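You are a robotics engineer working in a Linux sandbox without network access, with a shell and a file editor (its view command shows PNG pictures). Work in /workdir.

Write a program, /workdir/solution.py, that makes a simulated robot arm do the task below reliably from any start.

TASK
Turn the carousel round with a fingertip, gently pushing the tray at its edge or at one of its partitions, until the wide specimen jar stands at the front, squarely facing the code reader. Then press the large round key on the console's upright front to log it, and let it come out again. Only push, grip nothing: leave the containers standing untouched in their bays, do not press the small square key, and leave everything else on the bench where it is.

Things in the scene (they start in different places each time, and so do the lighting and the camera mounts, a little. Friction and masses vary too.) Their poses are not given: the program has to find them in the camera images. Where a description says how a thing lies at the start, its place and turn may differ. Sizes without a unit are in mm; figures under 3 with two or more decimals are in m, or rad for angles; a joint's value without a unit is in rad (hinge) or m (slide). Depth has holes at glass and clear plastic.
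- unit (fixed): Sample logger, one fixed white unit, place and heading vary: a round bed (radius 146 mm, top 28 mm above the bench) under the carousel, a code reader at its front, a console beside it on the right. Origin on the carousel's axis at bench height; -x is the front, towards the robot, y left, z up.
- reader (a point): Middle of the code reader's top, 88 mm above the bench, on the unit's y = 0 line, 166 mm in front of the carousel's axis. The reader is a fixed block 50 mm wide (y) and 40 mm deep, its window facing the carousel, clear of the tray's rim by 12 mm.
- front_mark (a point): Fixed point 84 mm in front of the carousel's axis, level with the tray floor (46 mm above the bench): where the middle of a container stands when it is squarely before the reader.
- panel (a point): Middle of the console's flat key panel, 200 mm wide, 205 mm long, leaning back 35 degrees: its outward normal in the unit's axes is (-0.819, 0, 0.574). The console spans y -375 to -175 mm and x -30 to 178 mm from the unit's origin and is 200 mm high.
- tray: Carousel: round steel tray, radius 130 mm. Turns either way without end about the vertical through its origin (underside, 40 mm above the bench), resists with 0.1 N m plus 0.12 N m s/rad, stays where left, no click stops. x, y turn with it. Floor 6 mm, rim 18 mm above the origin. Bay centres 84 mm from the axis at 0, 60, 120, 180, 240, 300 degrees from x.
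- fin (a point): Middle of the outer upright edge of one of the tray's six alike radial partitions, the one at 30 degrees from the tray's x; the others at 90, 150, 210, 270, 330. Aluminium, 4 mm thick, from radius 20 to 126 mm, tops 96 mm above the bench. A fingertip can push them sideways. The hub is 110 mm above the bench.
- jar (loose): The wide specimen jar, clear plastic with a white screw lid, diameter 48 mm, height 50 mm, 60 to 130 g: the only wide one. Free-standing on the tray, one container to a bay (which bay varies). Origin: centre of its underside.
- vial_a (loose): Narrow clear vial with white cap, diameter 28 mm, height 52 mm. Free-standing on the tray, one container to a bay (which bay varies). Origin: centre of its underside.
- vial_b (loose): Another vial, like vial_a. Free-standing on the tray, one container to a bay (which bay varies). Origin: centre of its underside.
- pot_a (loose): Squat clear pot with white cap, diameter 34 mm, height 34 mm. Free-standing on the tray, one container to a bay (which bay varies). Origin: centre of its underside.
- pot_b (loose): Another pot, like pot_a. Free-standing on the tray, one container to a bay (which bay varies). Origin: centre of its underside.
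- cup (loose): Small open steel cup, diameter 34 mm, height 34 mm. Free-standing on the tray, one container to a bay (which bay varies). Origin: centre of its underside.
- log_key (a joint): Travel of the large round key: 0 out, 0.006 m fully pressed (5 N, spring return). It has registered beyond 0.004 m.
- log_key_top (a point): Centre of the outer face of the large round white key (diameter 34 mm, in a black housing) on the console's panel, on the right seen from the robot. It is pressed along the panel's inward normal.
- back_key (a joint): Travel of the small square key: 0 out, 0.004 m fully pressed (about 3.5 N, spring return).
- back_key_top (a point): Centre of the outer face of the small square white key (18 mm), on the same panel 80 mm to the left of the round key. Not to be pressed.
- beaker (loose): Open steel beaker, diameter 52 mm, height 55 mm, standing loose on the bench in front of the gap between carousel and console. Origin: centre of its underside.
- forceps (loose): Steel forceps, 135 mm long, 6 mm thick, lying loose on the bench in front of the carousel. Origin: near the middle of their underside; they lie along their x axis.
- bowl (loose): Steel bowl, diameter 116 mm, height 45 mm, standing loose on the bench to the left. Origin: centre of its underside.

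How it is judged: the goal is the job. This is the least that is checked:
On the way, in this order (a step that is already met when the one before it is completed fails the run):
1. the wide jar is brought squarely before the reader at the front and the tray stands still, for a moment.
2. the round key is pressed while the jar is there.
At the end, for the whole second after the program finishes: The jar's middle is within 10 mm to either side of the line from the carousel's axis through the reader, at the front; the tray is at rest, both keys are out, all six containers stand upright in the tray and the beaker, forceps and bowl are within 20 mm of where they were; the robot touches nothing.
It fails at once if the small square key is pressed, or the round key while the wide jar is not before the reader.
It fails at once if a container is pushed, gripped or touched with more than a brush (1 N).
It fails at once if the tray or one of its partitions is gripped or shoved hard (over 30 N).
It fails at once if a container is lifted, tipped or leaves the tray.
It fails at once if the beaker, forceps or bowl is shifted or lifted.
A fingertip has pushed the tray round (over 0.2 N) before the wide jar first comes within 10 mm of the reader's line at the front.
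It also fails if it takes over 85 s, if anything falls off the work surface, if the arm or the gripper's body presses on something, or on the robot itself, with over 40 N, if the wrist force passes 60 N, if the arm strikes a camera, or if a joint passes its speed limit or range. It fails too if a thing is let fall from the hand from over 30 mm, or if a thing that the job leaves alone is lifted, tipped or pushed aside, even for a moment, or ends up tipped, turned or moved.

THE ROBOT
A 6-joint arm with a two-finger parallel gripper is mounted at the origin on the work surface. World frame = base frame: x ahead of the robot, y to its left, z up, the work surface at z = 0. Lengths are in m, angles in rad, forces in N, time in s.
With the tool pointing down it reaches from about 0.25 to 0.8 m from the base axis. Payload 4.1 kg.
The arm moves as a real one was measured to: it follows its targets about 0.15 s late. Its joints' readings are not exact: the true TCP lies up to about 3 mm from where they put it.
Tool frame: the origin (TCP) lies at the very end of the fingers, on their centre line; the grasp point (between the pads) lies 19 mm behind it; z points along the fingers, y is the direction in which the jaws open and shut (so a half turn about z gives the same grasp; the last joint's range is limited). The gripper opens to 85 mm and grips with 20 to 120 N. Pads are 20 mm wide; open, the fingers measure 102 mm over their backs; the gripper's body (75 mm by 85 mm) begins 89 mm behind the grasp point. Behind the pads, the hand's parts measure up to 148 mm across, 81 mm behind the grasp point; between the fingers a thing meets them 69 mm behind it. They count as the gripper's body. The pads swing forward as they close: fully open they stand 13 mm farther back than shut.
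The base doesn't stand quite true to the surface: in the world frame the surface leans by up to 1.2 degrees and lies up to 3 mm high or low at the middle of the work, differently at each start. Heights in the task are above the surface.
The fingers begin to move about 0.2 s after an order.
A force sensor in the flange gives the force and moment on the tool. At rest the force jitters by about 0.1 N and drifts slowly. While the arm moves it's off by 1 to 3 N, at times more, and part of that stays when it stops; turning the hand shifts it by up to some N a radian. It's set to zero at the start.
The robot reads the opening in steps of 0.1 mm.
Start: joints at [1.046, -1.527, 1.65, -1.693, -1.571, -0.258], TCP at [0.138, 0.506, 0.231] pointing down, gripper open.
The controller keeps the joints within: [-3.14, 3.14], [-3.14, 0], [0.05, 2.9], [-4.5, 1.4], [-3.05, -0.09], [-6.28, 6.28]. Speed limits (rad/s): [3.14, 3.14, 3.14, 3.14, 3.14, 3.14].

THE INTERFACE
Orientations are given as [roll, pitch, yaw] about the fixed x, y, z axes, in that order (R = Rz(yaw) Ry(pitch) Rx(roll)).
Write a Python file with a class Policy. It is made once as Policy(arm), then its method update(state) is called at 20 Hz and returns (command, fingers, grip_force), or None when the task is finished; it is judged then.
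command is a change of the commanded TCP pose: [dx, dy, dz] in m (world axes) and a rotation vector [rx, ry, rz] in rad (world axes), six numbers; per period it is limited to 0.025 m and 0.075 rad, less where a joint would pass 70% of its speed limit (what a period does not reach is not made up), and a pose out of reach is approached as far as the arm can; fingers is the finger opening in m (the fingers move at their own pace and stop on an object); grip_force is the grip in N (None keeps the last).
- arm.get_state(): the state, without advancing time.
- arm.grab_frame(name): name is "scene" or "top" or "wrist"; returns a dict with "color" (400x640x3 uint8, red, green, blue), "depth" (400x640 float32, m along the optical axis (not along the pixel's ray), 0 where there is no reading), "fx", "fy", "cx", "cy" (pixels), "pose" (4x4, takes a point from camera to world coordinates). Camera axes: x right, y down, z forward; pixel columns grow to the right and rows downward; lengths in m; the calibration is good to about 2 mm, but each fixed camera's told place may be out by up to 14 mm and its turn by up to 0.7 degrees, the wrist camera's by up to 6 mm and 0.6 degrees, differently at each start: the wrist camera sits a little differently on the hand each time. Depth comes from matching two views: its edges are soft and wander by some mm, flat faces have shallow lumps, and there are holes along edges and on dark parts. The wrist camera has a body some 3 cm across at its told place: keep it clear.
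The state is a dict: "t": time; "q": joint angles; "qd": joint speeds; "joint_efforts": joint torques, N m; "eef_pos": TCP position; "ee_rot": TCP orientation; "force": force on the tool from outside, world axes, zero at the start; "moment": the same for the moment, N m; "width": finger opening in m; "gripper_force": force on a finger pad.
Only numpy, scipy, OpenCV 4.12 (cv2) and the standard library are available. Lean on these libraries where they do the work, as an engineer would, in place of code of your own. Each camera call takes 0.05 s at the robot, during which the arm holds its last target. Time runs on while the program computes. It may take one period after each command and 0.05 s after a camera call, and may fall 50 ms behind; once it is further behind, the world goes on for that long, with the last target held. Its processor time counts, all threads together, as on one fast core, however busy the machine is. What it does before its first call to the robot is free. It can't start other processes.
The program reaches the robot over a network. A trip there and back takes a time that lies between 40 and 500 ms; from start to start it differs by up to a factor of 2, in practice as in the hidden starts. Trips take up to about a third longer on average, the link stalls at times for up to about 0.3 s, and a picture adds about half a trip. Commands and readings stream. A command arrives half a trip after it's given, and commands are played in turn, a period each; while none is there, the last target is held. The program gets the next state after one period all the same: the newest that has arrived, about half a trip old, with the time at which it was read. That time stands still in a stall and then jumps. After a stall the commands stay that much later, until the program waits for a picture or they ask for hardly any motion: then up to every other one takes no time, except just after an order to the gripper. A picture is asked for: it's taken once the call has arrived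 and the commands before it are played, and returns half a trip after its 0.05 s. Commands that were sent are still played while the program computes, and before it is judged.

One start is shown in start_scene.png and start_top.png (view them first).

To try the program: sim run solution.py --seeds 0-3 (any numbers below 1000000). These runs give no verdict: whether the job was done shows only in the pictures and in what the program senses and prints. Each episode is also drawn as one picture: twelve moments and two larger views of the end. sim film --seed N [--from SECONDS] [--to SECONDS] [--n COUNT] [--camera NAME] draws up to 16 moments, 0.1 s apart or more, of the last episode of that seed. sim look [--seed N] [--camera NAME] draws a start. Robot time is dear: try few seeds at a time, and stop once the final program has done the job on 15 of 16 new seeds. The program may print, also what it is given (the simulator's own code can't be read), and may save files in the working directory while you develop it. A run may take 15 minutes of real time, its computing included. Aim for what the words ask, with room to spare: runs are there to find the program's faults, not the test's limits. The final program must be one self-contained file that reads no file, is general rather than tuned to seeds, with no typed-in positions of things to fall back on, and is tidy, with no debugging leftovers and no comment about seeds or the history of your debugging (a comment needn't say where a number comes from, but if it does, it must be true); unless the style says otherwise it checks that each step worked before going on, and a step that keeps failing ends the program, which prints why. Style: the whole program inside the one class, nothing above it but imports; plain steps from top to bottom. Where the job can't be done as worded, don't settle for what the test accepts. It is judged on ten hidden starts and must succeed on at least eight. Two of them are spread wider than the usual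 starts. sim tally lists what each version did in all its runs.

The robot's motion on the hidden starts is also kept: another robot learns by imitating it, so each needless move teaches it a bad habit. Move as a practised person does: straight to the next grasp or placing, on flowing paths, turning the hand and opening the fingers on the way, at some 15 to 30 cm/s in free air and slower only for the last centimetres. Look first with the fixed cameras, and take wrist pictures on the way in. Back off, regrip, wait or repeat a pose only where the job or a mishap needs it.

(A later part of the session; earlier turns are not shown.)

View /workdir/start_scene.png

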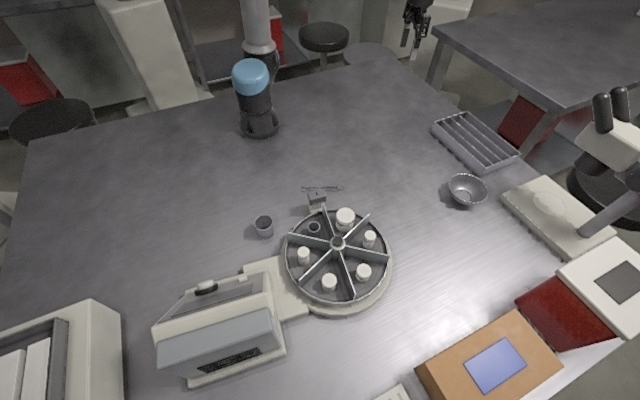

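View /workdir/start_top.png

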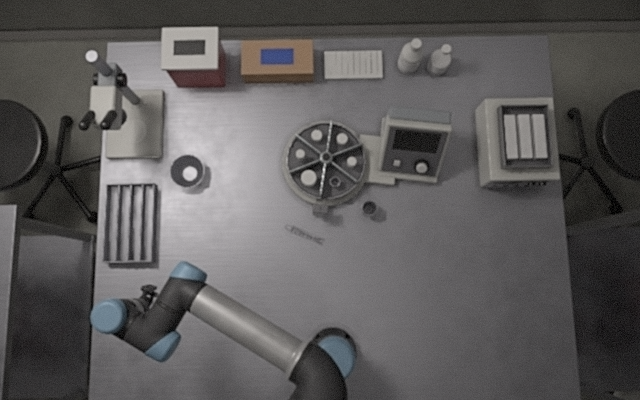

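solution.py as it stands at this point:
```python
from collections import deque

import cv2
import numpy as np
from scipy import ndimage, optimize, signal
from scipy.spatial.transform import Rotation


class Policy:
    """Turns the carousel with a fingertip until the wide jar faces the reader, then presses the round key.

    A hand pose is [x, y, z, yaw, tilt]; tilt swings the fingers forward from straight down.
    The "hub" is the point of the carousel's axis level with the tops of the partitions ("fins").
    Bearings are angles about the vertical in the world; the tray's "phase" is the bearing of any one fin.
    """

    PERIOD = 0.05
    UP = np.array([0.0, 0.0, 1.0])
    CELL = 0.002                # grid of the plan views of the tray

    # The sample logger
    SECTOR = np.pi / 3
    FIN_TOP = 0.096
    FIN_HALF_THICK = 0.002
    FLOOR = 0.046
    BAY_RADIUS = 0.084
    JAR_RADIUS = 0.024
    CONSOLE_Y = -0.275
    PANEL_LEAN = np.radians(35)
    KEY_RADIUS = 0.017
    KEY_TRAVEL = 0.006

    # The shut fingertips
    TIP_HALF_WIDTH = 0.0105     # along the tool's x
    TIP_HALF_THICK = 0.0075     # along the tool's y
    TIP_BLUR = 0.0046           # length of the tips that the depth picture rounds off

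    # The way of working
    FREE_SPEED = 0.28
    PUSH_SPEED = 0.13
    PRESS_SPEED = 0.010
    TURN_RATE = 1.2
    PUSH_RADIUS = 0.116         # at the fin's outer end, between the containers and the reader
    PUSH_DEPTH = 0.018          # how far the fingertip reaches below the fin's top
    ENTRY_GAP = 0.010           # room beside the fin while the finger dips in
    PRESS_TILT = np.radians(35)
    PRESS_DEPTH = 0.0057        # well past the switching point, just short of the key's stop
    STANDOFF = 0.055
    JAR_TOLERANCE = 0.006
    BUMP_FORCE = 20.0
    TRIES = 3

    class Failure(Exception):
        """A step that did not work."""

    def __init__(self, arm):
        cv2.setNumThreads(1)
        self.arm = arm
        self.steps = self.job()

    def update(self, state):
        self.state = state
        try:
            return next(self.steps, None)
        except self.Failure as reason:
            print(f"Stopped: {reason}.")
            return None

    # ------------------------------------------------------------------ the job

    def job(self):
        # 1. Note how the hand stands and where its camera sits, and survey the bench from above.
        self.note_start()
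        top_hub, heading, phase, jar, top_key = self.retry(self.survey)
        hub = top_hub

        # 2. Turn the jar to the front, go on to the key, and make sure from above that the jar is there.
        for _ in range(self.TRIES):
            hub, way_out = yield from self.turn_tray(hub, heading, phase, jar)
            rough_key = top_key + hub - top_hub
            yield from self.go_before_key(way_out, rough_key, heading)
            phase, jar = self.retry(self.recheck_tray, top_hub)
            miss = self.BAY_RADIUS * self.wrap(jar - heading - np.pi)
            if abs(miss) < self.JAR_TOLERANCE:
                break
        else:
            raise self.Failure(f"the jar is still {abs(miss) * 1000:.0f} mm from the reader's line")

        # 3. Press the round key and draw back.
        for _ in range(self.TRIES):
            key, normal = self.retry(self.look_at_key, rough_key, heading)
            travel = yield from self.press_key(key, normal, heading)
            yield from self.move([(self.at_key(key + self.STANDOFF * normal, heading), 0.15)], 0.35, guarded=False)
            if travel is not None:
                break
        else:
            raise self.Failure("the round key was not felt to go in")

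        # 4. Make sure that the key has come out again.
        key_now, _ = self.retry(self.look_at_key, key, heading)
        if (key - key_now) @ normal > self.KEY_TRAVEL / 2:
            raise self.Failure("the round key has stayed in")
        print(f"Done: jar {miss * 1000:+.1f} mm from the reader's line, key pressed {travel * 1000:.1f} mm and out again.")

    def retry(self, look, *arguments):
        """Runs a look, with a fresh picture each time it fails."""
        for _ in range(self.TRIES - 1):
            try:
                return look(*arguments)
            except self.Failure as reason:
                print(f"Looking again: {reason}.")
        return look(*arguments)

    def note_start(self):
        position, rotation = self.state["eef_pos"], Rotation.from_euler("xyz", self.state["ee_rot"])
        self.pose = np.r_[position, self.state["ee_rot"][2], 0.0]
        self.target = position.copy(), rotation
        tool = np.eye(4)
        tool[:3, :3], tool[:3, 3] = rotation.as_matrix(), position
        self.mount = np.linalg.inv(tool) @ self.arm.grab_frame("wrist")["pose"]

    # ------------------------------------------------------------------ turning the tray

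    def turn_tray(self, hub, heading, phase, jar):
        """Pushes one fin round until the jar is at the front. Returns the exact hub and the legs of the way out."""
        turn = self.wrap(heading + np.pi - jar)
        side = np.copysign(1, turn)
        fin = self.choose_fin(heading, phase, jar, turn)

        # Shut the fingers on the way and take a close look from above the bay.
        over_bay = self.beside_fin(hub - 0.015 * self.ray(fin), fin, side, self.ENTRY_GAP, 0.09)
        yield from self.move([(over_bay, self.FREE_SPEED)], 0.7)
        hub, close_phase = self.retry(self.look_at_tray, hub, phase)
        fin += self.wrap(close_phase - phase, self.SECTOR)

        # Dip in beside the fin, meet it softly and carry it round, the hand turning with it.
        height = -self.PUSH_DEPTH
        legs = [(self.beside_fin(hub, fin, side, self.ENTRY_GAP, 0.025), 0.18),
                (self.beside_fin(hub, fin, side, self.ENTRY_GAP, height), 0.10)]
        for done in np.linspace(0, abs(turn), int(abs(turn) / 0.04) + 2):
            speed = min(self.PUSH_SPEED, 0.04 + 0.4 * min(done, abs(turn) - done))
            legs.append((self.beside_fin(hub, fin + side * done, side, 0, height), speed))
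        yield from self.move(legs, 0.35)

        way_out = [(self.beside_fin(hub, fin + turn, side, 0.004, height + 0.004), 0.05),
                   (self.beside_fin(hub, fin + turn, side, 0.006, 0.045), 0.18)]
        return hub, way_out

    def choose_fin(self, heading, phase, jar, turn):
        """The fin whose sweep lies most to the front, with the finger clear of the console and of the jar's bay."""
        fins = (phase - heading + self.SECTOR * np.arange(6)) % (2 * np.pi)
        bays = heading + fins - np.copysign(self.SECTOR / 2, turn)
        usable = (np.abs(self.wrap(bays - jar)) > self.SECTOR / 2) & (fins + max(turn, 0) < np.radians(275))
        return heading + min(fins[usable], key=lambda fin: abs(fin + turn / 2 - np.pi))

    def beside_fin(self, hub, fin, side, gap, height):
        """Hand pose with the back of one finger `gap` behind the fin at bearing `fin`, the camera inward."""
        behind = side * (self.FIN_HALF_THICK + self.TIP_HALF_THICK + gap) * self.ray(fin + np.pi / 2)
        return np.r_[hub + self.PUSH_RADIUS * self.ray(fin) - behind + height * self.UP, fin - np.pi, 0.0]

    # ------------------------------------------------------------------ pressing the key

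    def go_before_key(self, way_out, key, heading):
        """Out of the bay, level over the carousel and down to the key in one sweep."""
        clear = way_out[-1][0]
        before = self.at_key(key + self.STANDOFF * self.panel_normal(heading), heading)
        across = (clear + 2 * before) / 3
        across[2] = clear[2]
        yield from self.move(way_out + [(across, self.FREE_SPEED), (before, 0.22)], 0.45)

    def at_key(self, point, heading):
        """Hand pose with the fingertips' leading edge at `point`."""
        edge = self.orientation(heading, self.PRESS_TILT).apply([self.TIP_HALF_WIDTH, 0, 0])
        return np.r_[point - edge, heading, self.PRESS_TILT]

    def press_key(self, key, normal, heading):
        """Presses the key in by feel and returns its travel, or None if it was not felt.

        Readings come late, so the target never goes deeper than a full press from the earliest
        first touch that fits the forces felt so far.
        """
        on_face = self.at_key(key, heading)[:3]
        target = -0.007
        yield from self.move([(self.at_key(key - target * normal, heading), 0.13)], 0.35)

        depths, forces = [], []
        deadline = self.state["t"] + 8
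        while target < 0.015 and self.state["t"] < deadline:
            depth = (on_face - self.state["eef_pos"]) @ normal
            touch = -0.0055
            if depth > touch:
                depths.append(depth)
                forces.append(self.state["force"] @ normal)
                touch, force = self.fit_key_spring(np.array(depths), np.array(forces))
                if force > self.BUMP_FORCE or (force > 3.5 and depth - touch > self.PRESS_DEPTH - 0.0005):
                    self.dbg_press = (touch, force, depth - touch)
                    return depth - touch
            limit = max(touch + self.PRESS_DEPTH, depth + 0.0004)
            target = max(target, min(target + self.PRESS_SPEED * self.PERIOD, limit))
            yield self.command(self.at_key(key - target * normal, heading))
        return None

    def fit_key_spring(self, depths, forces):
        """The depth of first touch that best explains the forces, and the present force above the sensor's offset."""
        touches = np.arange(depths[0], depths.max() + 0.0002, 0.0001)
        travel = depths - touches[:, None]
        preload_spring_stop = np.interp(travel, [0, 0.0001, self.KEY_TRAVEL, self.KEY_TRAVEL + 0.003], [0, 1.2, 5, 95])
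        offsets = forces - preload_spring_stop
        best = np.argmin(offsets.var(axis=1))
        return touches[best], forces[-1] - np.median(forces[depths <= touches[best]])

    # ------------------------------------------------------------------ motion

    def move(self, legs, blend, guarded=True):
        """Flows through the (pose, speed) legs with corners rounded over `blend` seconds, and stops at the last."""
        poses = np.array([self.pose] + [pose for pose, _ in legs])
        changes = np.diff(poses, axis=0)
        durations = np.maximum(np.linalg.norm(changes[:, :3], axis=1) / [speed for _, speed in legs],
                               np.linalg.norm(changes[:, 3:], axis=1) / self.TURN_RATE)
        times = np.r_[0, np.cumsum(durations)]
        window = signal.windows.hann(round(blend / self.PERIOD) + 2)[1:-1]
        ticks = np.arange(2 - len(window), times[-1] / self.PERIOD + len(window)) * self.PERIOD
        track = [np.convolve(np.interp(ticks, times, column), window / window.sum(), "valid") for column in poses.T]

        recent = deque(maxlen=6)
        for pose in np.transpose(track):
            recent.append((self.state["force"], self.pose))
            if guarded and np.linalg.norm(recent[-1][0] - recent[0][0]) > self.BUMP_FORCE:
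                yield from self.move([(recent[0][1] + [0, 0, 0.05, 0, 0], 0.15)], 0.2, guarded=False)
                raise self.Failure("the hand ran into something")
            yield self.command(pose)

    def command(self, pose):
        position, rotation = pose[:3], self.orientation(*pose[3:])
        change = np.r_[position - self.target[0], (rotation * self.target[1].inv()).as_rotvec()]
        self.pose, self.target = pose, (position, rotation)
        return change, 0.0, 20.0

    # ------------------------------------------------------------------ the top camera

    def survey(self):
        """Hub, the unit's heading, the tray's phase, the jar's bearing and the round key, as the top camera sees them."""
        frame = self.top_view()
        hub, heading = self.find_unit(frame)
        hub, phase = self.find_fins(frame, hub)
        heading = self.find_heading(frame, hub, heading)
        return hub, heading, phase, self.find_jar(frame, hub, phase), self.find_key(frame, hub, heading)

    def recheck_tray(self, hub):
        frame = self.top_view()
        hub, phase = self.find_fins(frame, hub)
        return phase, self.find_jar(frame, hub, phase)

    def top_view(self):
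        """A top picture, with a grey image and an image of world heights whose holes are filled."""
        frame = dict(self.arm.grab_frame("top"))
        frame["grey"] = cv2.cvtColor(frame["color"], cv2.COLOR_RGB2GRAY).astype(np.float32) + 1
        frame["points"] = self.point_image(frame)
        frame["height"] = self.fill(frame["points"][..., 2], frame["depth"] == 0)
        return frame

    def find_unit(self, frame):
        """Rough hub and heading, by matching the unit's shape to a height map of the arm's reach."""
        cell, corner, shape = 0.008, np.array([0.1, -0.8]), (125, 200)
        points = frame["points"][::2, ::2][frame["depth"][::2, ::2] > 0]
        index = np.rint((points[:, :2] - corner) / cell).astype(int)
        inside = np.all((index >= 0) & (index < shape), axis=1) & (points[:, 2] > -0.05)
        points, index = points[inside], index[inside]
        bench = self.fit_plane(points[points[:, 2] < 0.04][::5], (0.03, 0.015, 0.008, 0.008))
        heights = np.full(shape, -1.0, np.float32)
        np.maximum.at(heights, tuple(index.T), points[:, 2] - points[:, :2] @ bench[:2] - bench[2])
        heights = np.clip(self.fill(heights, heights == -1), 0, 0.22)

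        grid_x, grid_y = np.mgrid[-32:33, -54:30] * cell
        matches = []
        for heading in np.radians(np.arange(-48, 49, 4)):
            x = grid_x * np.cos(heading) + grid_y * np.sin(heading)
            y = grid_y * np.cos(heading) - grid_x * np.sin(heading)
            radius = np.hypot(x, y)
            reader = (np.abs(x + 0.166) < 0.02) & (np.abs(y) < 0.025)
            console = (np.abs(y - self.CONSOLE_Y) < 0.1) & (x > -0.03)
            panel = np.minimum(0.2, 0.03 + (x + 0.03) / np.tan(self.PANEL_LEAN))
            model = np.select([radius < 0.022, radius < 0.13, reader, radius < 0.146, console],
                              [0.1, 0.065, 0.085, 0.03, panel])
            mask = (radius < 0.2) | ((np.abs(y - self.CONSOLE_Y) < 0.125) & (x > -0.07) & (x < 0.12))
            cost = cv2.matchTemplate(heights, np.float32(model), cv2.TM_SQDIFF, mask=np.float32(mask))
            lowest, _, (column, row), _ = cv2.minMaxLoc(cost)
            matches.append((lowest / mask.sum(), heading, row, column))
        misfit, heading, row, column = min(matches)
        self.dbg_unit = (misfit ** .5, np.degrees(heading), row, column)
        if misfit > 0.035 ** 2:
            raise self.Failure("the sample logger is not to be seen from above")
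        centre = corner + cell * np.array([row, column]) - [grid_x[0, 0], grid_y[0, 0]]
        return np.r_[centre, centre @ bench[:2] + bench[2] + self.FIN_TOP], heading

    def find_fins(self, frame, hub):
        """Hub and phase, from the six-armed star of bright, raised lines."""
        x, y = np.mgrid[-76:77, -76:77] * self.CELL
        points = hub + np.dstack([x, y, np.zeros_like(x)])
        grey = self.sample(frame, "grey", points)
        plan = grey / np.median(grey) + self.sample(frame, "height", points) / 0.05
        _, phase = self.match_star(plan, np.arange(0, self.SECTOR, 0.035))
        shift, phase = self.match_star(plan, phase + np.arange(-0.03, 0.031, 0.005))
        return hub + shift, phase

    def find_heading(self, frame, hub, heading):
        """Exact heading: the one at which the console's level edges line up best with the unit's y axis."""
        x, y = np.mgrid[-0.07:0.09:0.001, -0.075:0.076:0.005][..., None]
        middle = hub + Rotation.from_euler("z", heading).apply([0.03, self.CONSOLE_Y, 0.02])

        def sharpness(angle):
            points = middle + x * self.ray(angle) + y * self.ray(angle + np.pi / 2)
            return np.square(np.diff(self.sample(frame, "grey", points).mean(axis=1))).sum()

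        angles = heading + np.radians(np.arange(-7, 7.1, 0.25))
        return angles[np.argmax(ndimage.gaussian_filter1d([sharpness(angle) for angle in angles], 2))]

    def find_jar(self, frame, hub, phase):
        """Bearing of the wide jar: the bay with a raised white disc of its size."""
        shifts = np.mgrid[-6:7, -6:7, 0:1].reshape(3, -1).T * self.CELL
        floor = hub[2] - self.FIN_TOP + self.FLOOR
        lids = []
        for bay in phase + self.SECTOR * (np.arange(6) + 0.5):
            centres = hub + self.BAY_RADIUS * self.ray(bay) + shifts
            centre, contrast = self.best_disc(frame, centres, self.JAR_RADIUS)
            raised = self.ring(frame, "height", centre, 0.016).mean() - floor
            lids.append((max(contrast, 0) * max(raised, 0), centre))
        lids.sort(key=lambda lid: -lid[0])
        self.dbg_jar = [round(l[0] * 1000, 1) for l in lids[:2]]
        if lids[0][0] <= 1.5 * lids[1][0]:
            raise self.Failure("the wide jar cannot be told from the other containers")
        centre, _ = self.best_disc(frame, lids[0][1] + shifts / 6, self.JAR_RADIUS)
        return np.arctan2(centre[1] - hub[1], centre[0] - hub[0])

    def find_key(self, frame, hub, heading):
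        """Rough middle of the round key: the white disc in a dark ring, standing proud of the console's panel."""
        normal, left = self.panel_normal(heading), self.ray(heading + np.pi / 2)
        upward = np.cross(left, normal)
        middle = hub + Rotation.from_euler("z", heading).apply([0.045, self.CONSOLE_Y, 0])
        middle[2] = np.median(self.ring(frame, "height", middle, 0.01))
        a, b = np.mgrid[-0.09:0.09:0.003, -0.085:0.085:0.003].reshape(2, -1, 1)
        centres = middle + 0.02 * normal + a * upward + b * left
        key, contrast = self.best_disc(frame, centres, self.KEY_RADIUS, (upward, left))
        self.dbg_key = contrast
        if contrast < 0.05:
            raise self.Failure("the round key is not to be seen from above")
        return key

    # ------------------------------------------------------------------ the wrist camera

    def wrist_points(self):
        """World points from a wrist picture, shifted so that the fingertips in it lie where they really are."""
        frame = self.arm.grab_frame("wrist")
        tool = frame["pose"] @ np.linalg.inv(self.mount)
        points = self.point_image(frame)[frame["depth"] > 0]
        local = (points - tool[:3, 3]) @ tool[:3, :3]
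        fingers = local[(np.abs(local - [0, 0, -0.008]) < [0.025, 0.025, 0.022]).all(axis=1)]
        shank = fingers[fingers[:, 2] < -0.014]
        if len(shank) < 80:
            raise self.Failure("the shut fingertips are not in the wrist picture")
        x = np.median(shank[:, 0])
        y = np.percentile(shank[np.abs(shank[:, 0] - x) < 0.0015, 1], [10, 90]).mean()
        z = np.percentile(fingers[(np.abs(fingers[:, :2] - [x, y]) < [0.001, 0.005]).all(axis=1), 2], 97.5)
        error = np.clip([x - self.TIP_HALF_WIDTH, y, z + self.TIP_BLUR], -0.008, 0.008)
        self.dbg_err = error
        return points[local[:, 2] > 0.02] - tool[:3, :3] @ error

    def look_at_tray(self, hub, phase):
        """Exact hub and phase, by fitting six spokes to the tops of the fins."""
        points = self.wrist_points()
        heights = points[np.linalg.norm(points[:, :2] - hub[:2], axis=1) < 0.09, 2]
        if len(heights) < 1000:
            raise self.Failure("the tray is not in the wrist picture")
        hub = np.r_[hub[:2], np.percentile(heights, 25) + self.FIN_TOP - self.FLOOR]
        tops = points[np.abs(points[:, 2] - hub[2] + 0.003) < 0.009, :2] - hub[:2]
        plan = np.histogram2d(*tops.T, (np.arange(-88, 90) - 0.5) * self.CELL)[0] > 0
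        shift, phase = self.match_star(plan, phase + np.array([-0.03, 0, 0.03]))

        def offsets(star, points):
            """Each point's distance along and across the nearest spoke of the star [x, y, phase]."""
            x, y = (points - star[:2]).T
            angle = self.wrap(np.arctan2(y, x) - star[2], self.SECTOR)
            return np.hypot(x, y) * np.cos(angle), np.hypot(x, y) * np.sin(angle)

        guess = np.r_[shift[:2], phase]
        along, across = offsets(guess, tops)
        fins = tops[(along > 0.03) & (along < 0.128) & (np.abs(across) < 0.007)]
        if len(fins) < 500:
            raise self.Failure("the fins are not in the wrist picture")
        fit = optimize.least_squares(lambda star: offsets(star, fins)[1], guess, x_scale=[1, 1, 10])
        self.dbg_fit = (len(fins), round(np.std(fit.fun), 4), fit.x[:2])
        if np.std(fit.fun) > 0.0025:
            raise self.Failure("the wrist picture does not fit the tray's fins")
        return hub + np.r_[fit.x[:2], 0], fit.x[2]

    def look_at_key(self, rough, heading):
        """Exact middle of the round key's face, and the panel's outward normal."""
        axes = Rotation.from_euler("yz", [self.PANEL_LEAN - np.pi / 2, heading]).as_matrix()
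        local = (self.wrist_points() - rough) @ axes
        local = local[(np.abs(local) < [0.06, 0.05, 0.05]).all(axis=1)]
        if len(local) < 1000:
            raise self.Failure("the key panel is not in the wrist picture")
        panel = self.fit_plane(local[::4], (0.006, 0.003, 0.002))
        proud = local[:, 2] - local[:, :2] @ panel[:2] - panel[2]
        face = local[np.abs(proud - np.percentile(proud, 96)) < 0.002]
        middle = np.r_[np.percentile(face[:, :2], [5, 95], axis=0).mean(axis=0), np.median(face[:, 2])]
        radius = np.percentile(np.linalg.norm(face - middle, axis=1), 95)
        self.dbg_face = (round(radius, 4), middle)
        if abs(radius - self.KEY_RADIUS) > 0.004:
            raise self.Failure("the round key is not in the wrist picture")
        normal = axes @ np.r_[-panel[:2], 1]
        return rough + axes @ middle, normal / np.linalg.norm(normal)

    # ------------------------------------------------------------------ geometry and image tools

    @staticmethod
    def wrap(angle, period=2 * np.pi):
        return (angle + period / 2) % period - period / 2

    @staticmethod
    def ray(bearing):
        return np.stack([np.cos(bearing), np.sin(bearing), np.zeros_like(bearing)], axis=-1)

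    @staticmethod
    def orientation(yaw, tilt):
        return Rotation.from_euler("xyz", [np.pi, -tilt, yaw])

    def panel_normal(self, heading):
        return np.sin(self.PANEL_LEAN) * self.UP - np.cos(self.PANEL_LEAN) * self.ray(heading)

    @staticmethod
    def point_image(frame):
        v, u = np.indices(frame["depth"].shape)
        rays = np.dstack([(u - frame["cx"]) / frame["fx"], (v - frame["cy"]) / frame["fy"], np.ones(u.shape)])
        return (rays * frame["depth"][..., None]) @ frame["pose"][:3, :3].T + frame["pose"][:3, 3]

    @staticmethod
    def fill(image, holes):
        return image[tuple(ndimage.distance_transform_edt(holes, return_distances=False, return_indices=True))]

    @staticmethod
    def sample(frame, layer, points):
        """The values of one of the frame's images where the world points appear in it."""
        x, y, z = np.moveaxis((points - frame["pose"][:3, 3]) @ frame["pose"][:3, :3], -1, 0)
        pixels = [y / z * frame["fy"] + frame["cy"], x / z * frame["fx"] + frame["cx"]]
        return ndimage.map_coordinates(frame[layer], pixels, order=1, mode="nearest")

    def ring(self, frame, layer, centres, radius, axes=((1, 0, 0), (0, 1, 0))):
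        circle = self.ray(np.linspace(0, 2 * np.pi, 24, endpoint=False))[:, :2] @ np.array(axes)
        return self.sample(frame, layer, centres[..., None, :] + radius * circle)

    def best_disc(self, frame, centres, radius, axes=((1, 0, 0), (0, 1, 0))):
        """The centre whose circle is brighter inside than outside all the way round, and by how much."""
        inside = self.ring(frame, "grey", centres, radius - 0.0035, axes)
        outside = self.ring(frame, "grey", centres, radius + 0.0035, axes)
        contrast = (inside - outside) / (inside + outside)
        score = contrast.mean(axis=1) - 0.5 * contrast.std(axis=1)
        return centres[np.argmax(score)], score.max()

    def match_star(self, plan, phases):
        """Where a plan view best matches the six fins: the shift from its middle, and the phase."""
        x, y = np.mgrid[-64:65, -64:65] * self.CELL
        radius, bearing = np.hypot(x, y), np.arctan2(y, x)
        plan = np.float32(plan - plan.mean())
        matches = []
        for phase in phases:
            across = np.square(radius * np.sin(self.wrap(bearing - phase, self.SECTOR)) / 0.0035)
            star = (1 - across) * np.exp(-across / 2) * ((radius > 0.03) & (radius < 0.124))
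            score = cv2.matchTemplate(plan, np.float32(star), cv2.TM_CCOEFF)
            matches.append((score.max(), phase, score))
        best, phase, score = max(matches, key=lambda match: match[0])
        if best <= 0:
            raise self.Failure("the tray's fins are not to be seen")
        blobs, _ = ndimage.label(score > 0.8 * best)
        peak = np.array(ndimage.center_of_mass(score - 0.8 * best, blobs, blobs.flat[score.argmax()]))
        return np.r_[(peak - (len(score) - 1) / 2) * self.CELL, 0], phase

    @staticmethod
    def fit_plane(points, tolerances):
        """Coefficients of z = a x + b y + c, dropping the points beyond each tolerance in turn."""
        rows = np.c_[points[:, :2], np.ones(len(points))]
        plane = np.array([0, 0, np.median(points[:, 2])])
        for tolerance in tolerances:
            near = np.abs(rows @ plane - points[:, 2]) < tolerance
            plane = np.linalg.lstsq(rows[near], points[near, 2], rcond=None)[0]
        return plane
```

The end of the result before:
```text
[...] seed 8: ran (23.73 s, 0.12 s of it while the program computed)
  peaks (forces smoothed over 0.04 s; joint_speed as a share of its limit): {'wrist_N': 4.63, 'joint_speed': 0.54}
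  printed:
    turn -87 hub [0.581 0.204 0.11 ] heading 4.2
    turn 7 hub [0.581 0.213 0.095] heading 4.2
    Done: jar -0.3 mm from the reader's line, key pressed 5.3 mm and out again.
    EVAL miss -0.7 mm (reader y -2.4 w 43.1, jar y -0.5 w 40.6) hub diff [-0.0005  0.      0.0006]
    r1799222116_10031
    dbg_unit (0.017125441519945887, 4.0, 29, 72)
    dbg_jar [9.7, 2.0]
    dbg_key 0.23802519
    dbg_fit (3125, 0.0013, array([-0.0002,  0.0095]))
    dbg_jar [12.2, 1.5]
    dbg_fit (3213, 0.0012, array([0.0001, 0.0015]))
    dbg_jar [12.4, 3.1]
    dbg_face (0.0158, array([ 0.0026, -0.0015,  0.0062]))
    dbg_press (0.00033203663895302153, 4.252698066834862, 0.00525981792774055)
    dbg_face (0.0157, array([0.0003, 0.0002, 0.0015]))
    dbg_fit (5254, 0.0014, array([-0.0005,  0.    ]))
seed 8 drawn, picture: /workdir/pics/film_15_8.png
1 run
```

```bash
cd /workdir; cat > j.py <<'E'
import numpy as np,pickle,glob,cv2
from solution import Policy
np.set_printoptions(precision=0,suppress=True,linewidth=190)
class A:
    def grab_frame(s,n): return s.f
for p in sorted(glob.glob('data/r*.pkl')):
    d=pickle.load(open(p,'rb'));a=A();P=Policy(a);tops=[f for n,_,f in d['frames'] if n=='top'];a.f=tops[0];hub=P.survey()[0]
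    for a.f in tops[:2]:
        f=P.top_view();h,ph=P.find_fins(f,hub);sh=np.mgrid[-6:7,-6:7,0:1].reshape(3,-1).T*.002;R=[]
        for bay in ph+P.SECTOR*(np.arange(6)+.5):
            c0=h+.084*P.ray(bay);c,k=P.best_disc(f,c0+sh,.024);fl=h[2]-.05
            R.append([k*100,np.linalg.norm(c-c0)*1e3]+[1e3*(P.ring(f,'height',c,r).mean()-fl) for r in (.016,.019)]+[1e3*(np.percentile(P.ring(f,'height',c,.016),25)-fl)])
        R=np.array(R);i=R[:,0].argmax();print(R[i],np.delete(R,i,0).max(0), R[np.argsort(-R[:,0]*R[:,2])[1]])
E
python3 j.py
```

View /workdir/pics/film_15_8.png

```text
[34.  0. 42. 36. 39.] [11.  9. 22. 18. 14.] [11.  9. 22. 18.  9.]
[35.  0. 40. 34. 37.] [12. 11. 26. 21. 13.] [11. 11. 26. 21. 13.]
[27.  0. 47. 40. 44.] [11. 10. 22. 17. 17.] [11.  8. 21. 17. 10.]
[30.  0. 49. 42. 46.] [16. 11. 25. 18. 20.] [13.  7. 19. 16.  7.]
[29.  0. 40. 36. 38.] [ 8. 13. 24. 19. 19.] [ 6. 10. 24. 19. 19.]
[25.  0. 45. 40. 42.] [12.  9. 23. 20. 16.] [11.  6. 23. 20. 16.]
[26.  0. 44. 41. 37.] [12.  8. 25. 18. 17.] [12.  6. 25. 18. 12.]
[31.  0. 41. 34. 36.] [14. 13. 25. 18. 14.] [10.  6. 25. 18.  9.]
[33.  0. 41. 37. 37.] [11. 13. 32. 25. 20.] [ 9.  8. 32. 25. 20.]
[39.  0. 36. 30. 31.] [10. 12. 27. 19. 17.] [ 8.  8. 27. 19. 17.]
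[21.  0. 42. 38. 39.] [15.  9. 20. 17. 12.] [15.  7. 20. 17.  3.]
[26.  2. 37. 30. 29.] [11. 10. 23. 18.  9.] [ 9.  7. 23. 18.  5.]
[28.  0. 43. 38. 41.] [ 8. 12. 21. 18. 10.] [ 8. 10. 18. 12.  0.]
[26.  0. 46. 41. 37.] [ 7. 10. 17. 12. 12.] [ 7.  6. 14.  9.  9.]
[22.  2. 44. 40. 41.] [11. 10. 18. 12. 13.] [11.  8. 18. 12. 13.]
[30.  0. 41. 37. 38.] [13. 12. 16. 14.  4.] [10.  9. 16. 14. -1.]
```

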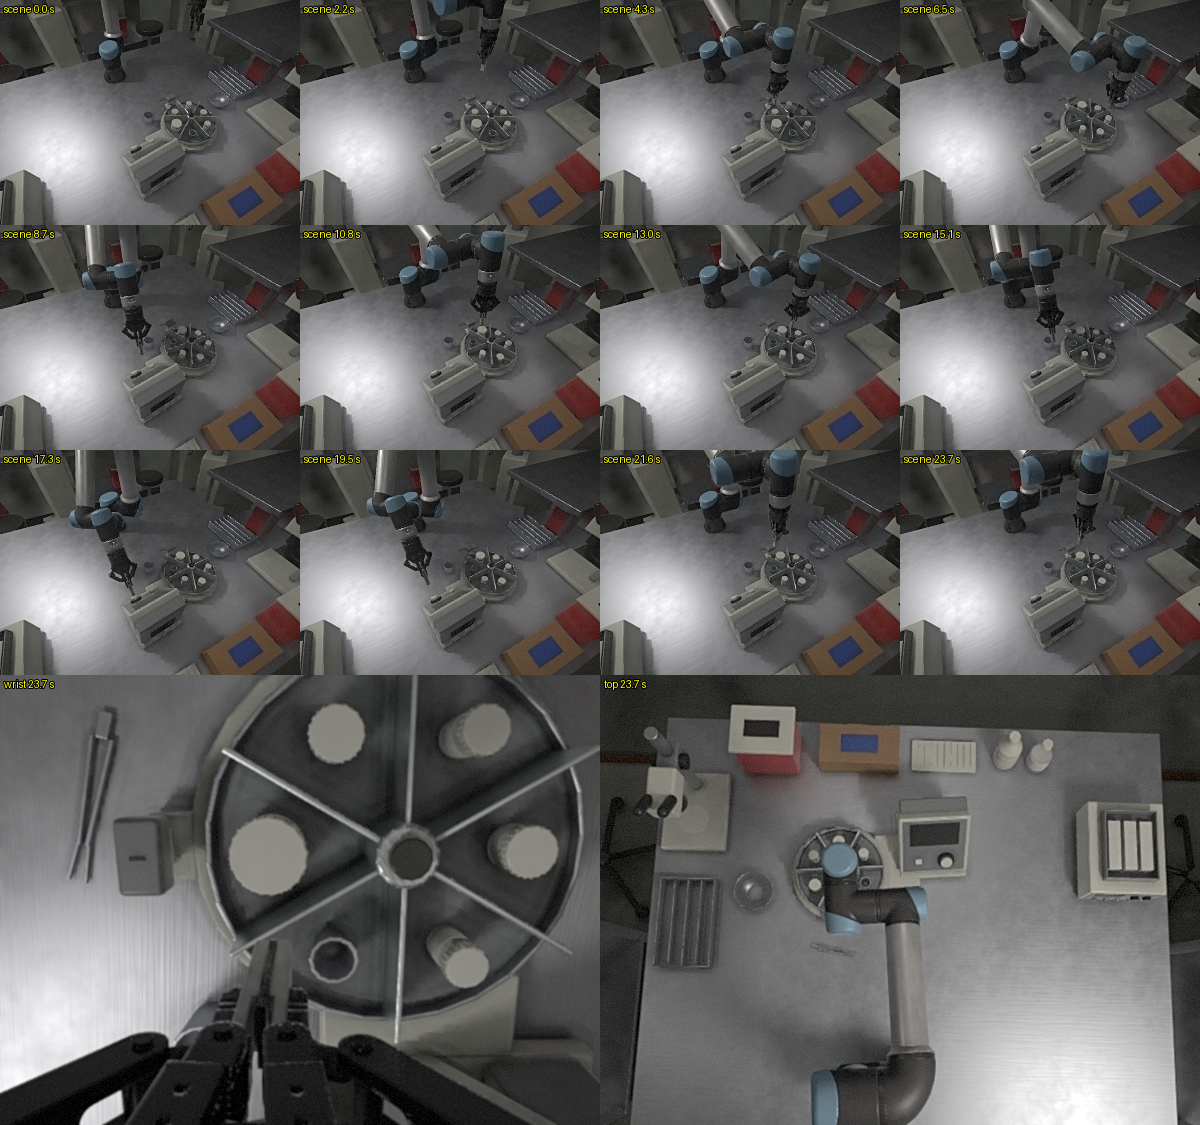

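```bash
cd /workdir; python3 - <<'E'
s=open('solution.py').read()
s=s.replace('raised = self.ring(frame, "height", centre, 0.016).mean() - floor','raised = np.percentile(self.ring(frame, "height", centre, 0.016), 25) - floor')
s=s.replace('np.mgrid[-6:7, -6:7, 0:1]','np.mgrid[-4:5, -4:5, 0:1]').replace('shifts / 6','shifts / 4')
s=s.replace('PRESS_TILT = np.radians(35)','PRESS_TILT = np.radians(25)')
s=s.replace('if contrast < 0.05:','if contrast < 0.03:')
open('solution.py','w').write(s)
E
python3 k.py | cut -c1-230; cp solution.py solution_dbg.txt; sed -i '/self\.dbg_/d' solution.py; grep -n dbg solution.py; sim run solution.py --seeds 100-103
```

```text
[0.14 0.51 0.44] 0.20841029149907767
0.6 0 -8 [-0.93 -1.49  2.11 -2.51 -1.26 -0.75] wrist1 [ 0.21 -0.28  0.36] wrist2 [ 0.32 -0.21  0.36] [ 0.37 -0.28  0.39]
0.52 0.28 8 [-0.49 -1.69  2.32 -2.56 -1.32 -0.59] wrist1 [ 0.23 -0.13  0.35] wrist2 [ 0.3  -0.01  0.35] [ 0.38 -0.05  0.39]
0.5 0 -20 [-1.24 -1.92  2.46 -2.4  -1.24 -0.84] wrist1 [ 0.06 -0.18  0.36] wrist2 [ 0.19 -0.14  0.36] [ 0.22 -0.23  0.39]
0.5 0.15 -20 [-0.95 -2.25  2.61 -2.3  -1.33 -0.55] wrist1 [ 0.06 -0.08  0.35] wrist2 [ 0.17 -0.    0.35] [ 0.22 -0.08  0.39]
0.46 0.3 -15 [-0.46 -2.39  2.66 -2.27 -1.49 -0.18] wrist1 [ 0.06 -0.03  0.35] wrist2 [0.12 0.09 0.35] [0.2  0.05 0.39]
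0.46 0.3 20 [-0.48 -1.67  2.29 -2.49 -1.25 -0.78] wrist1 [ 0.25 -0.13  0.36] wrist2 [ 0.31 -0.01  0.36] [ 0.39 -0.05  0.39]
0.68 -0.1 20 [-0.81 -0.86  1.15 -2.05 -1.17 -1.13] wrist1 [ 0.45 -0.47  0.37] wrist2 [ 0.55 -0.38  0.37] [ 0.61 -0.45  0.39]
0.68 -0.1 -20 [-0.95 -1.37  1.98 -2.55 -1.33 -0.55] wrist1 [ 0.24 -0.33  0.35] wrist2 [ 0.35 -0.25  0.35] [ 0.4  -0.33  0.39]
hub 0.0 turn -0.3 key 1 ratio 9.5 kc 0.27 | hub 0.0 turn 0.2 key 0 ratio 9.9 kc 0.24 | hub 0.3 turn 0.5 key 1 ratio 18.7 kc 0.09 | hub 0.3 turn -0.5 key 6 ratio 9.4 kc 0.26
hub 0.0 turn 0.3 key 2 ratio 8.4 kc 0.24 | hub 0.1 turn 0.2 key 3 ratio 5.8 kc 0.20 | hub 0.0 turn -0.3 key 4 ratio 10.6 kc 0.10 | hub 0.1 turn 0.2 key 3 ratio 7.1 kc 0.24
hub 0.0 turn 0.5 key 0 ratio 9.6 kc 0.22 | hub 0.1 turn 0.0 key 9 ratio 7.0 kc 0.17 | hub 0.3 turn -0.1 key 1 ratio 7.8 kc 0.10 | hub 0.3 turn 0.4 key 0 ratio 7.1 kc 0.22
hub 0.1 turn -0.0 key 3 ratio 6.3 kc 0.26 | hub 0.0 turn 0.0 key 3 ratio 4.3 kc 0.21 | hub 0.3 turn -0.1 key 3 ratio 10.0 kc 0.10 | hub 0.3 turn -0.1 key 2 ratio 6.1 kc 0.26
hub 0.0 turn 0.0 key 3 ratio 6.3 kc 0.27 | hub 0.5 turn 0.0 key 2 ratio 4.8 kc 0.24 | hub 0.3 turn 0.3 key 1 ratio 6.8 kc 0.08 | hub 0.2 turn -0.1 key 6 ratio 6.0 kc 0.25
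hub 0.0 turn 1.1 key 2 ratio 12.8 kc 0.24 | hub 0.0 turn 1.5 key 8 ratio 2.5 kc 0.15 | hub 0.8 turn -0.3 key 1 ratio 11.7 kc 0.12 | hub 0.3 turn -0.7 key 1 ratio 15.4 kc 0.26
hub 0.2 turn 0.3 key 1 ratio 7.6 kc 0.22 | hub 0.0 turn 0.1 key 2 ratio 13.9 kc 0.14 | hub 0.3 turn 0.3 key 0 ratio 22.0 kc 0.10 | hub 0.1 turn -0.1 key 2 ratio 11.7 kc 0.21
hub 0.0 turn 0.2 key 2 ratio 8.6 kc 0.25 | hub 0.1 turn -0.3 key 3 ratio 5.1 kc 0.20 | hub 0.3 turn 0.4 key 1 ratio 9.2 kc 0.09 | hub 0.1 turn -0.3 key 5 ratio 6.3 kc 0.24
seed 100: ran (13.31 s, 0.15 s of it while the program computed)
  peaks (forces smoothed over 0.04 s; joint_speed as a share of its limit): {'wrist_N': 4.49, 'joint_speed': 0.37}
  printed:
    Done: jar -0.5 mm from the reader's line, key pressed 5.3 mm and out again.
seed 101: ran (13.42 s, 0.19 s of it while the program computed)
  peaks (forces smoothed over 0.04 s; joint_speed as a share of its limit): {'wrist_N': 4.8, 'joint_speed': 0.34}
  printed:
    Done: jar -0.1 mm from the reader's line, key pressed 5.3 mm and out again.
seed 102: ran (13.09 s, 0.14 s of it while the program computed)
  peaks (forces smoothed over 0.04 s; joint_speed as a share of its limit): {'wrist_N': 4.5, 'joint_speed': 0.32}
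  printed:
    Done: jar -0.3 mm from the reader's line, key pressed 5.2 mm and out again.
seed 103: ran (14.46 s, 0.2 s of it while the program computed)
  peaks (forces smoothed over 0.04 s; joint_speed as a share of its limit): {'wrist_N': 4.58, 'joint_speed': 0.41}
  printed:
    Done: jar +0.6 mm from the reader's line, key pressed 5.4 mm and out again.
seed 100 drawn, picture: /workdir/pics/film_19_100.png
seed 101 drawn, picture: /workdir/pics/film_19_101.png
seed 102 drawn, picture: /workdir/pics/film_19_102.png
seed 103 drawn, picture: /workdir/pics/film_19_103.png
4 run
```

View /workdir/pics/film_19_103.png

```bash
cd /workdir; sim film --seed 103 --from 3.3 --to 9.3 --n 16 --camera wrist
```

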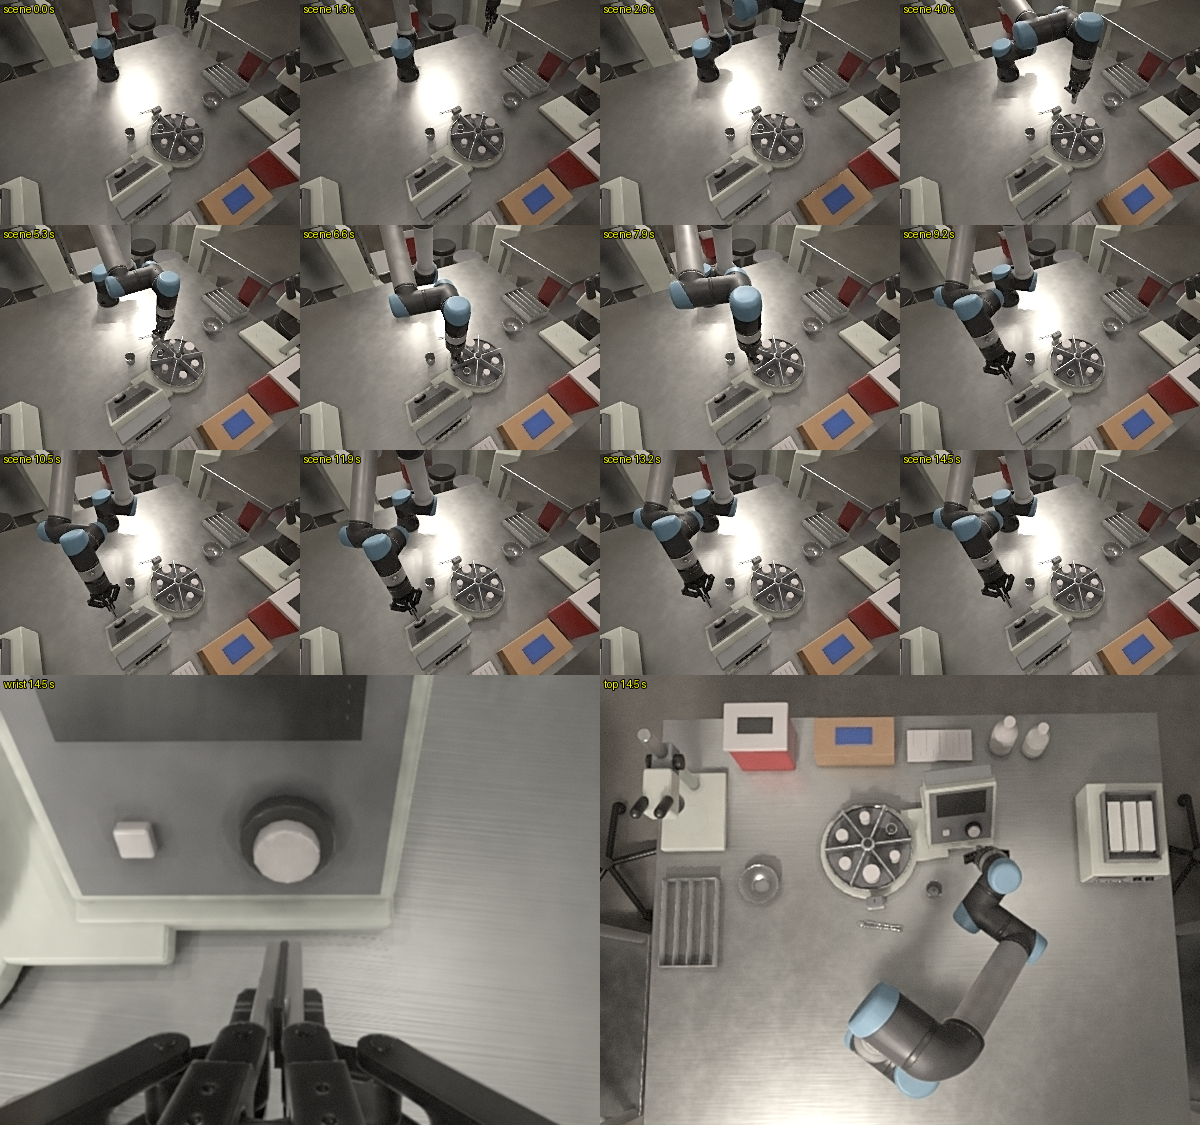

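```text
picture: /workdir/pics/part_0_103.png
```

View /workdir/pics/part_0_103.png

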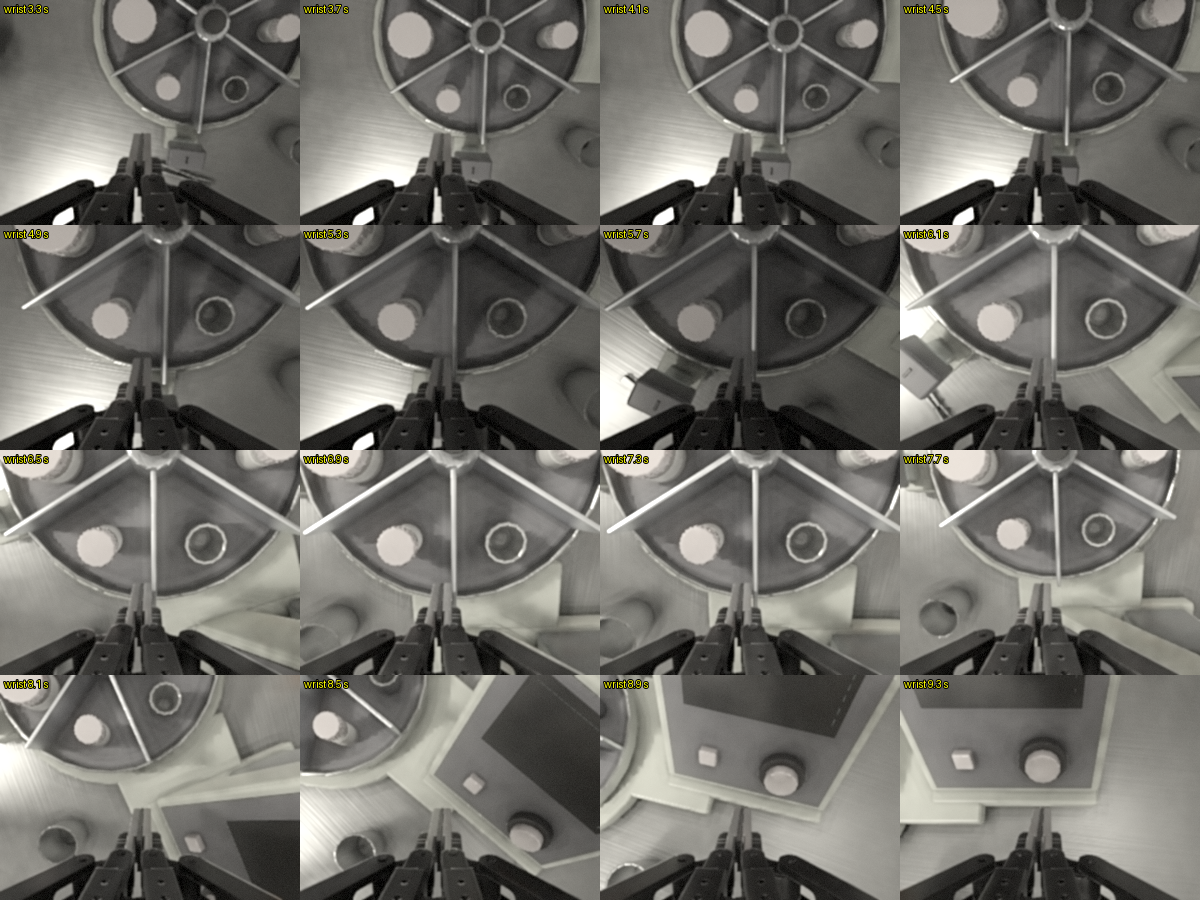

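```bash
cd /workdir; sim run solution.py --seeds 104-109 | grep -v drawn
```

```text
seed 104: ran (13.38 s, 0.19 s of it while the program computed)
  peaks (forces smoothed over 0.04 s; joint_speed as a share of its limit): {'wrist_N': 4.45, 'joint_speed': 0.44}
  printed:
    Done: jar +0.9 mm from the reader's line, key pressed 5.2 mm and out again.
seed 105: ran (14.17 s, 0.15 s of it while the program computed)
  peaks (forces smoothed over 0.04 s; joint_speed as a share of its limit): {'wrist_N': 4.52, 'joint_speed': 0.5}
  printed:
    Done: jar +1.8 mm from the reader's line, key pressed 5.3 mm and out again.
seed 106: ran (15.45 s, 0.18 s of it while the program computed)
  peaks (forces smoothed over 0.04 s; joint_speed as a share of its limit): {'wrist_N': 4.41, 'joint_speed': 0.44}
  printed:
    Done: jar +1.5 mm from the reader's line, key pressed 5.2 mm and out again.
seed 107: ran (14.77 s, 0.19 s of it while the program computed)
  peaks (forces smoothed over 0.04 s; joint_speed as a share of its limit): {'wrist_N': 4.42, 'joint_speed': 0.43}
  printed:
    Done: jar +1.8 mm from the reader's line, key pressed 5.2 mm and out again.
seed 108: ran (14.17 s, 0.12 s of it while the program computed)
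  peaks (forces smoothed over 0.04 s; joint_speed as a share of its limit): {'wrist_N': 4.47, 'joint_speed': 0.51}
  printed:
    Done: jar +0.2 mm from the reader's line, key pressed 5.2 mm and out again.
seed 109: ran (13.7 s, 0.12 s of it while the program computed)
  peaks (forces smoothed over 0.04 s; joint_speed as a share of its limit): {'wrist_N': 4.44, 'joint_speed': 0.52}
  printed:
    Done: jar +0.4 mm from the reader's line, key pressed 5.2 mm and out again.
6 run
```

```bash
cd /workdir; sim run solution.py --seeds 110-115 | grep -v drawn; python3 - <<'E'
import cv2,glob,numpy as np
ims=[]
for s in range(100,116):
    im=cv2.imread(sorted(glob.glob('pics/film_*_%d.png'%s))[-1])[675:,600:]
    c=cv2.resize(im[90:290,110:430],(480,300),interpolation=cv2.INTER_CUBIC); cv2.putText(c,str(s),(5,20),0,.7,(0,255,255),2); ims.append(c)
cv2.imwrite('v.png',np.vstack([np.hstack(ims[i:i+4]) for i in range(0,16,4)]))
E
sim tally
```

View /workdir/v.png

```text
seed 110: ran (16.07 s, 0.19 s of it while the program computed)
  peaks (forces smoothed over 0.04 s; joint_speed as a share of its limit): {'wrist_N': 4.44, 'joint_speed': 0.5}
  printed:
    Done: jar +0.1 mm from the reader's line, key pressed 5.3 mm and out again.
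seed 111: ran (13.13 s, 0.12 s of it while the program computed)
  peaks (forces smoothed over 0.04 s; joint_speed as a share of its limit): {'wrist_N': 4.35, 'joint_speed': 0.3}
  printed:
    Done: jar +1.0 mm from the reader's line, key pressed 5.2 mm and out again.
seed 112: ran (12.89 s, 0.14 s of it while the program computed)
  peaks (forces smoothed over 0.04 s; joint_speed as a share of its limit): {'wrist_N': 4.53, 'joint_speed': 0.3}
  printed:
    Done: jar +1.0 mm from the reader's line, key pressed 5.4 mm and out again.
seed 113: ran (13.03 s, 0.14 s of it while the program computed)
  peaks (forces smoothed over 0.04 s; joint_speed as a share of its limit): {'wrist_N': 4.64, 'joint_speed': 0.26}
  printed:
    Done: jar +1.7 mm from the reader's line, key pressed 5.2 mm and out again.
seed 114: ran (13.19 s, 0.12 s of it while the program computed)
  peaks (forces smoothed over 0.04 s; joint_speed as a share of its limit): {'wrist_N': 4.47, 'joint_speed': 0.42}
  printed:
    Done: jar +1.3 mm from the reader's line, key pressed 5.4 mm and out again.
seed 115: ran (14.97 s, 0.12 s of it while the program computed)
  peaks (forces smoothed over 0.04 s; joint_speed as a share of its limit): {'wrist_N': 4.46, 'joint_speed': 0.44}
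  printed:
    Done: jar +0.8 mm from the reader's line, key pressed 5.3 mm and out again.
6 run
version 1, grab.py: 4 runs, on seeds 0-3; peak wrist force 0 N, highest fall 0 mm, largest shift of a thing to be left alone 0 mm
version 2, solution.py: 3 runs, on seeds 4-6; peak wrist force 2 N, highest fall 0 mm, largest shift of a thing to be left alone 0 mm
version 3, dev.py: 3 runs, on seeds 0-2; peak wrist force 45 N, highest fall 0 mm, largest shift of a thing to be left alone 0 mm
version 4, dev.py: 4 runs, on seeds 4-7; peak wrist force 5 N, highest fall 0 mm, largest shift of a thing to be left alone 0 mm
version 5, dev2.py: 1 runs, on seeds 8; peak wrist force 5 N, highest fall 0 mm, largest shift of a thing to be left alone 0 mm
version 6, solution.py as it stands: 16 runs, on seeds 100-115; peak wrist force 5 N, highest fall 0 mm, largest shift of a thing to be left alone 0 mm
```

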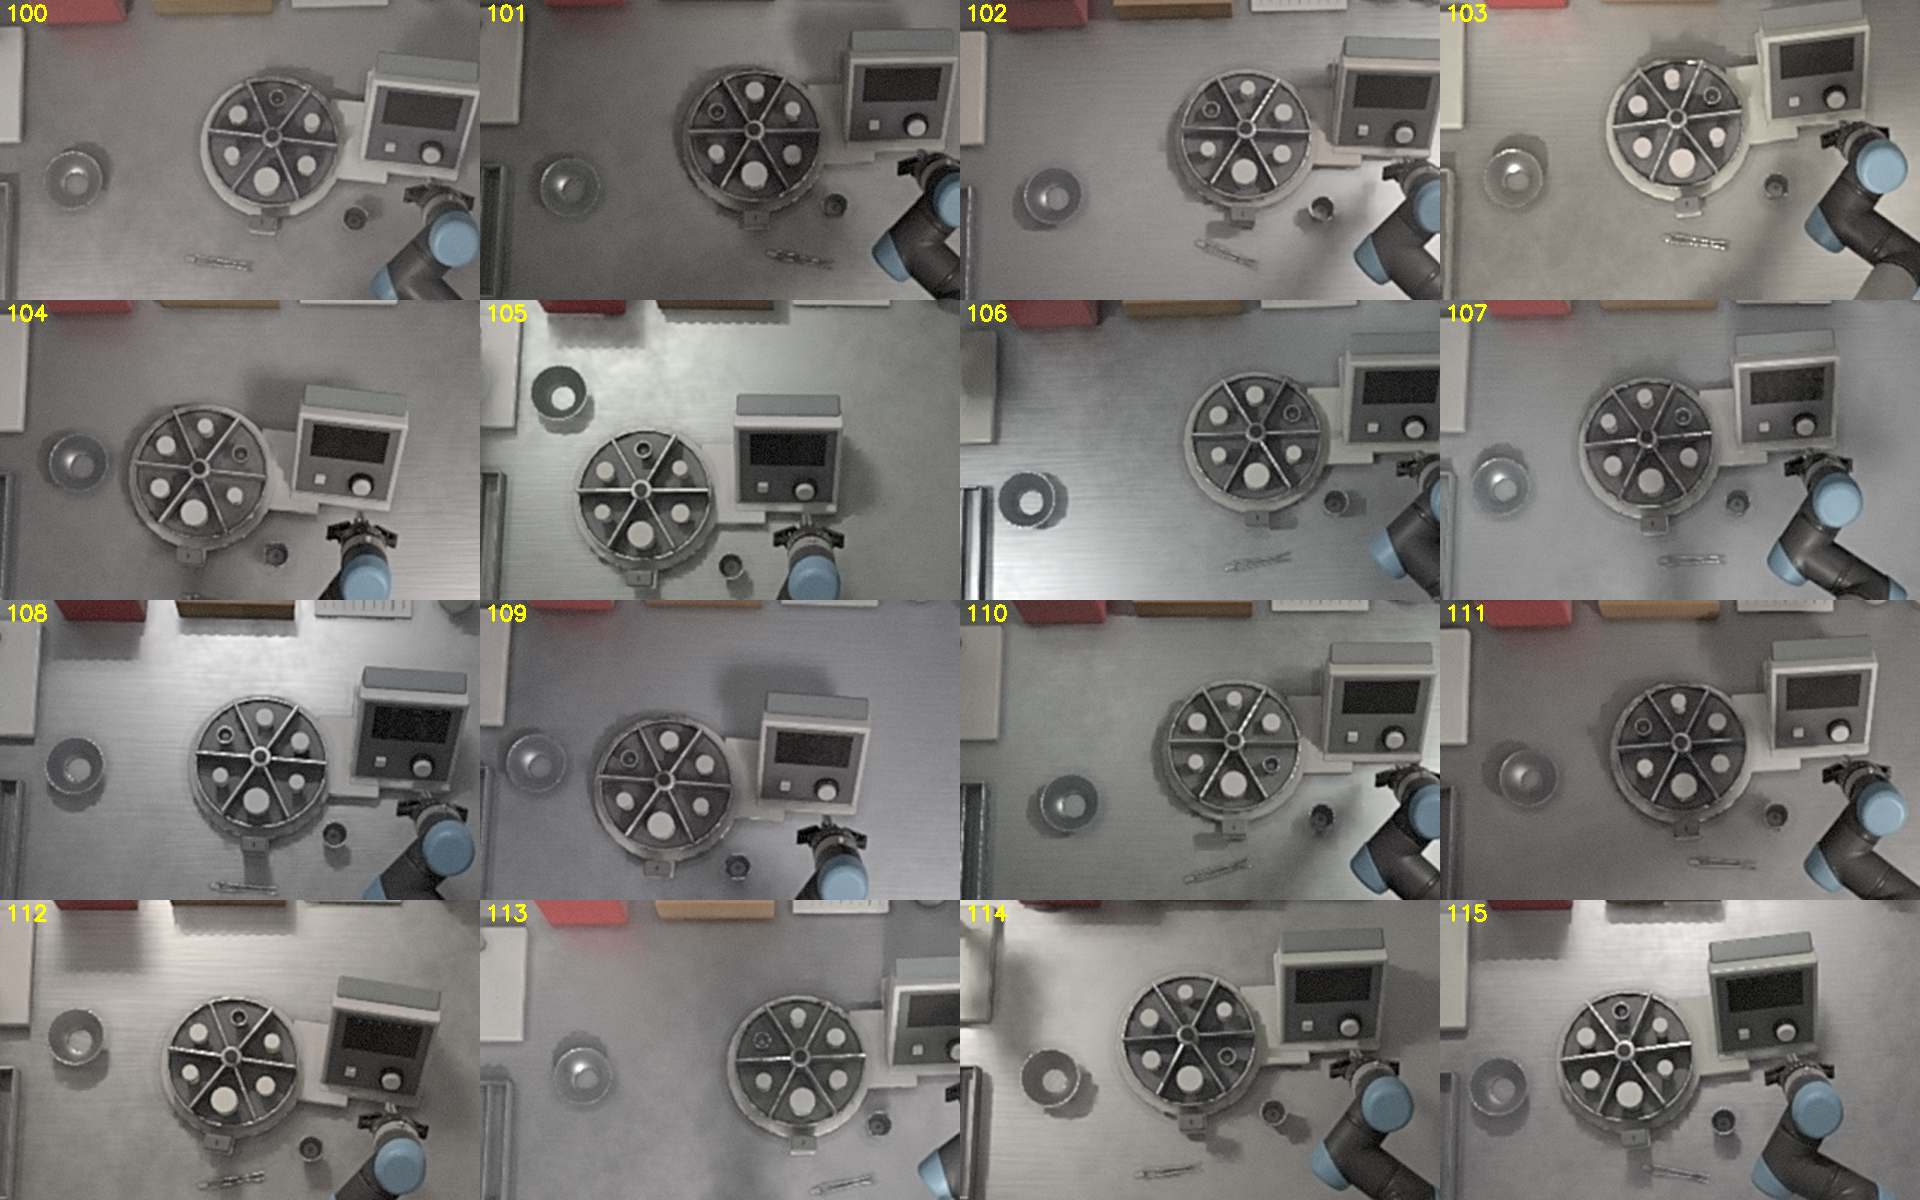

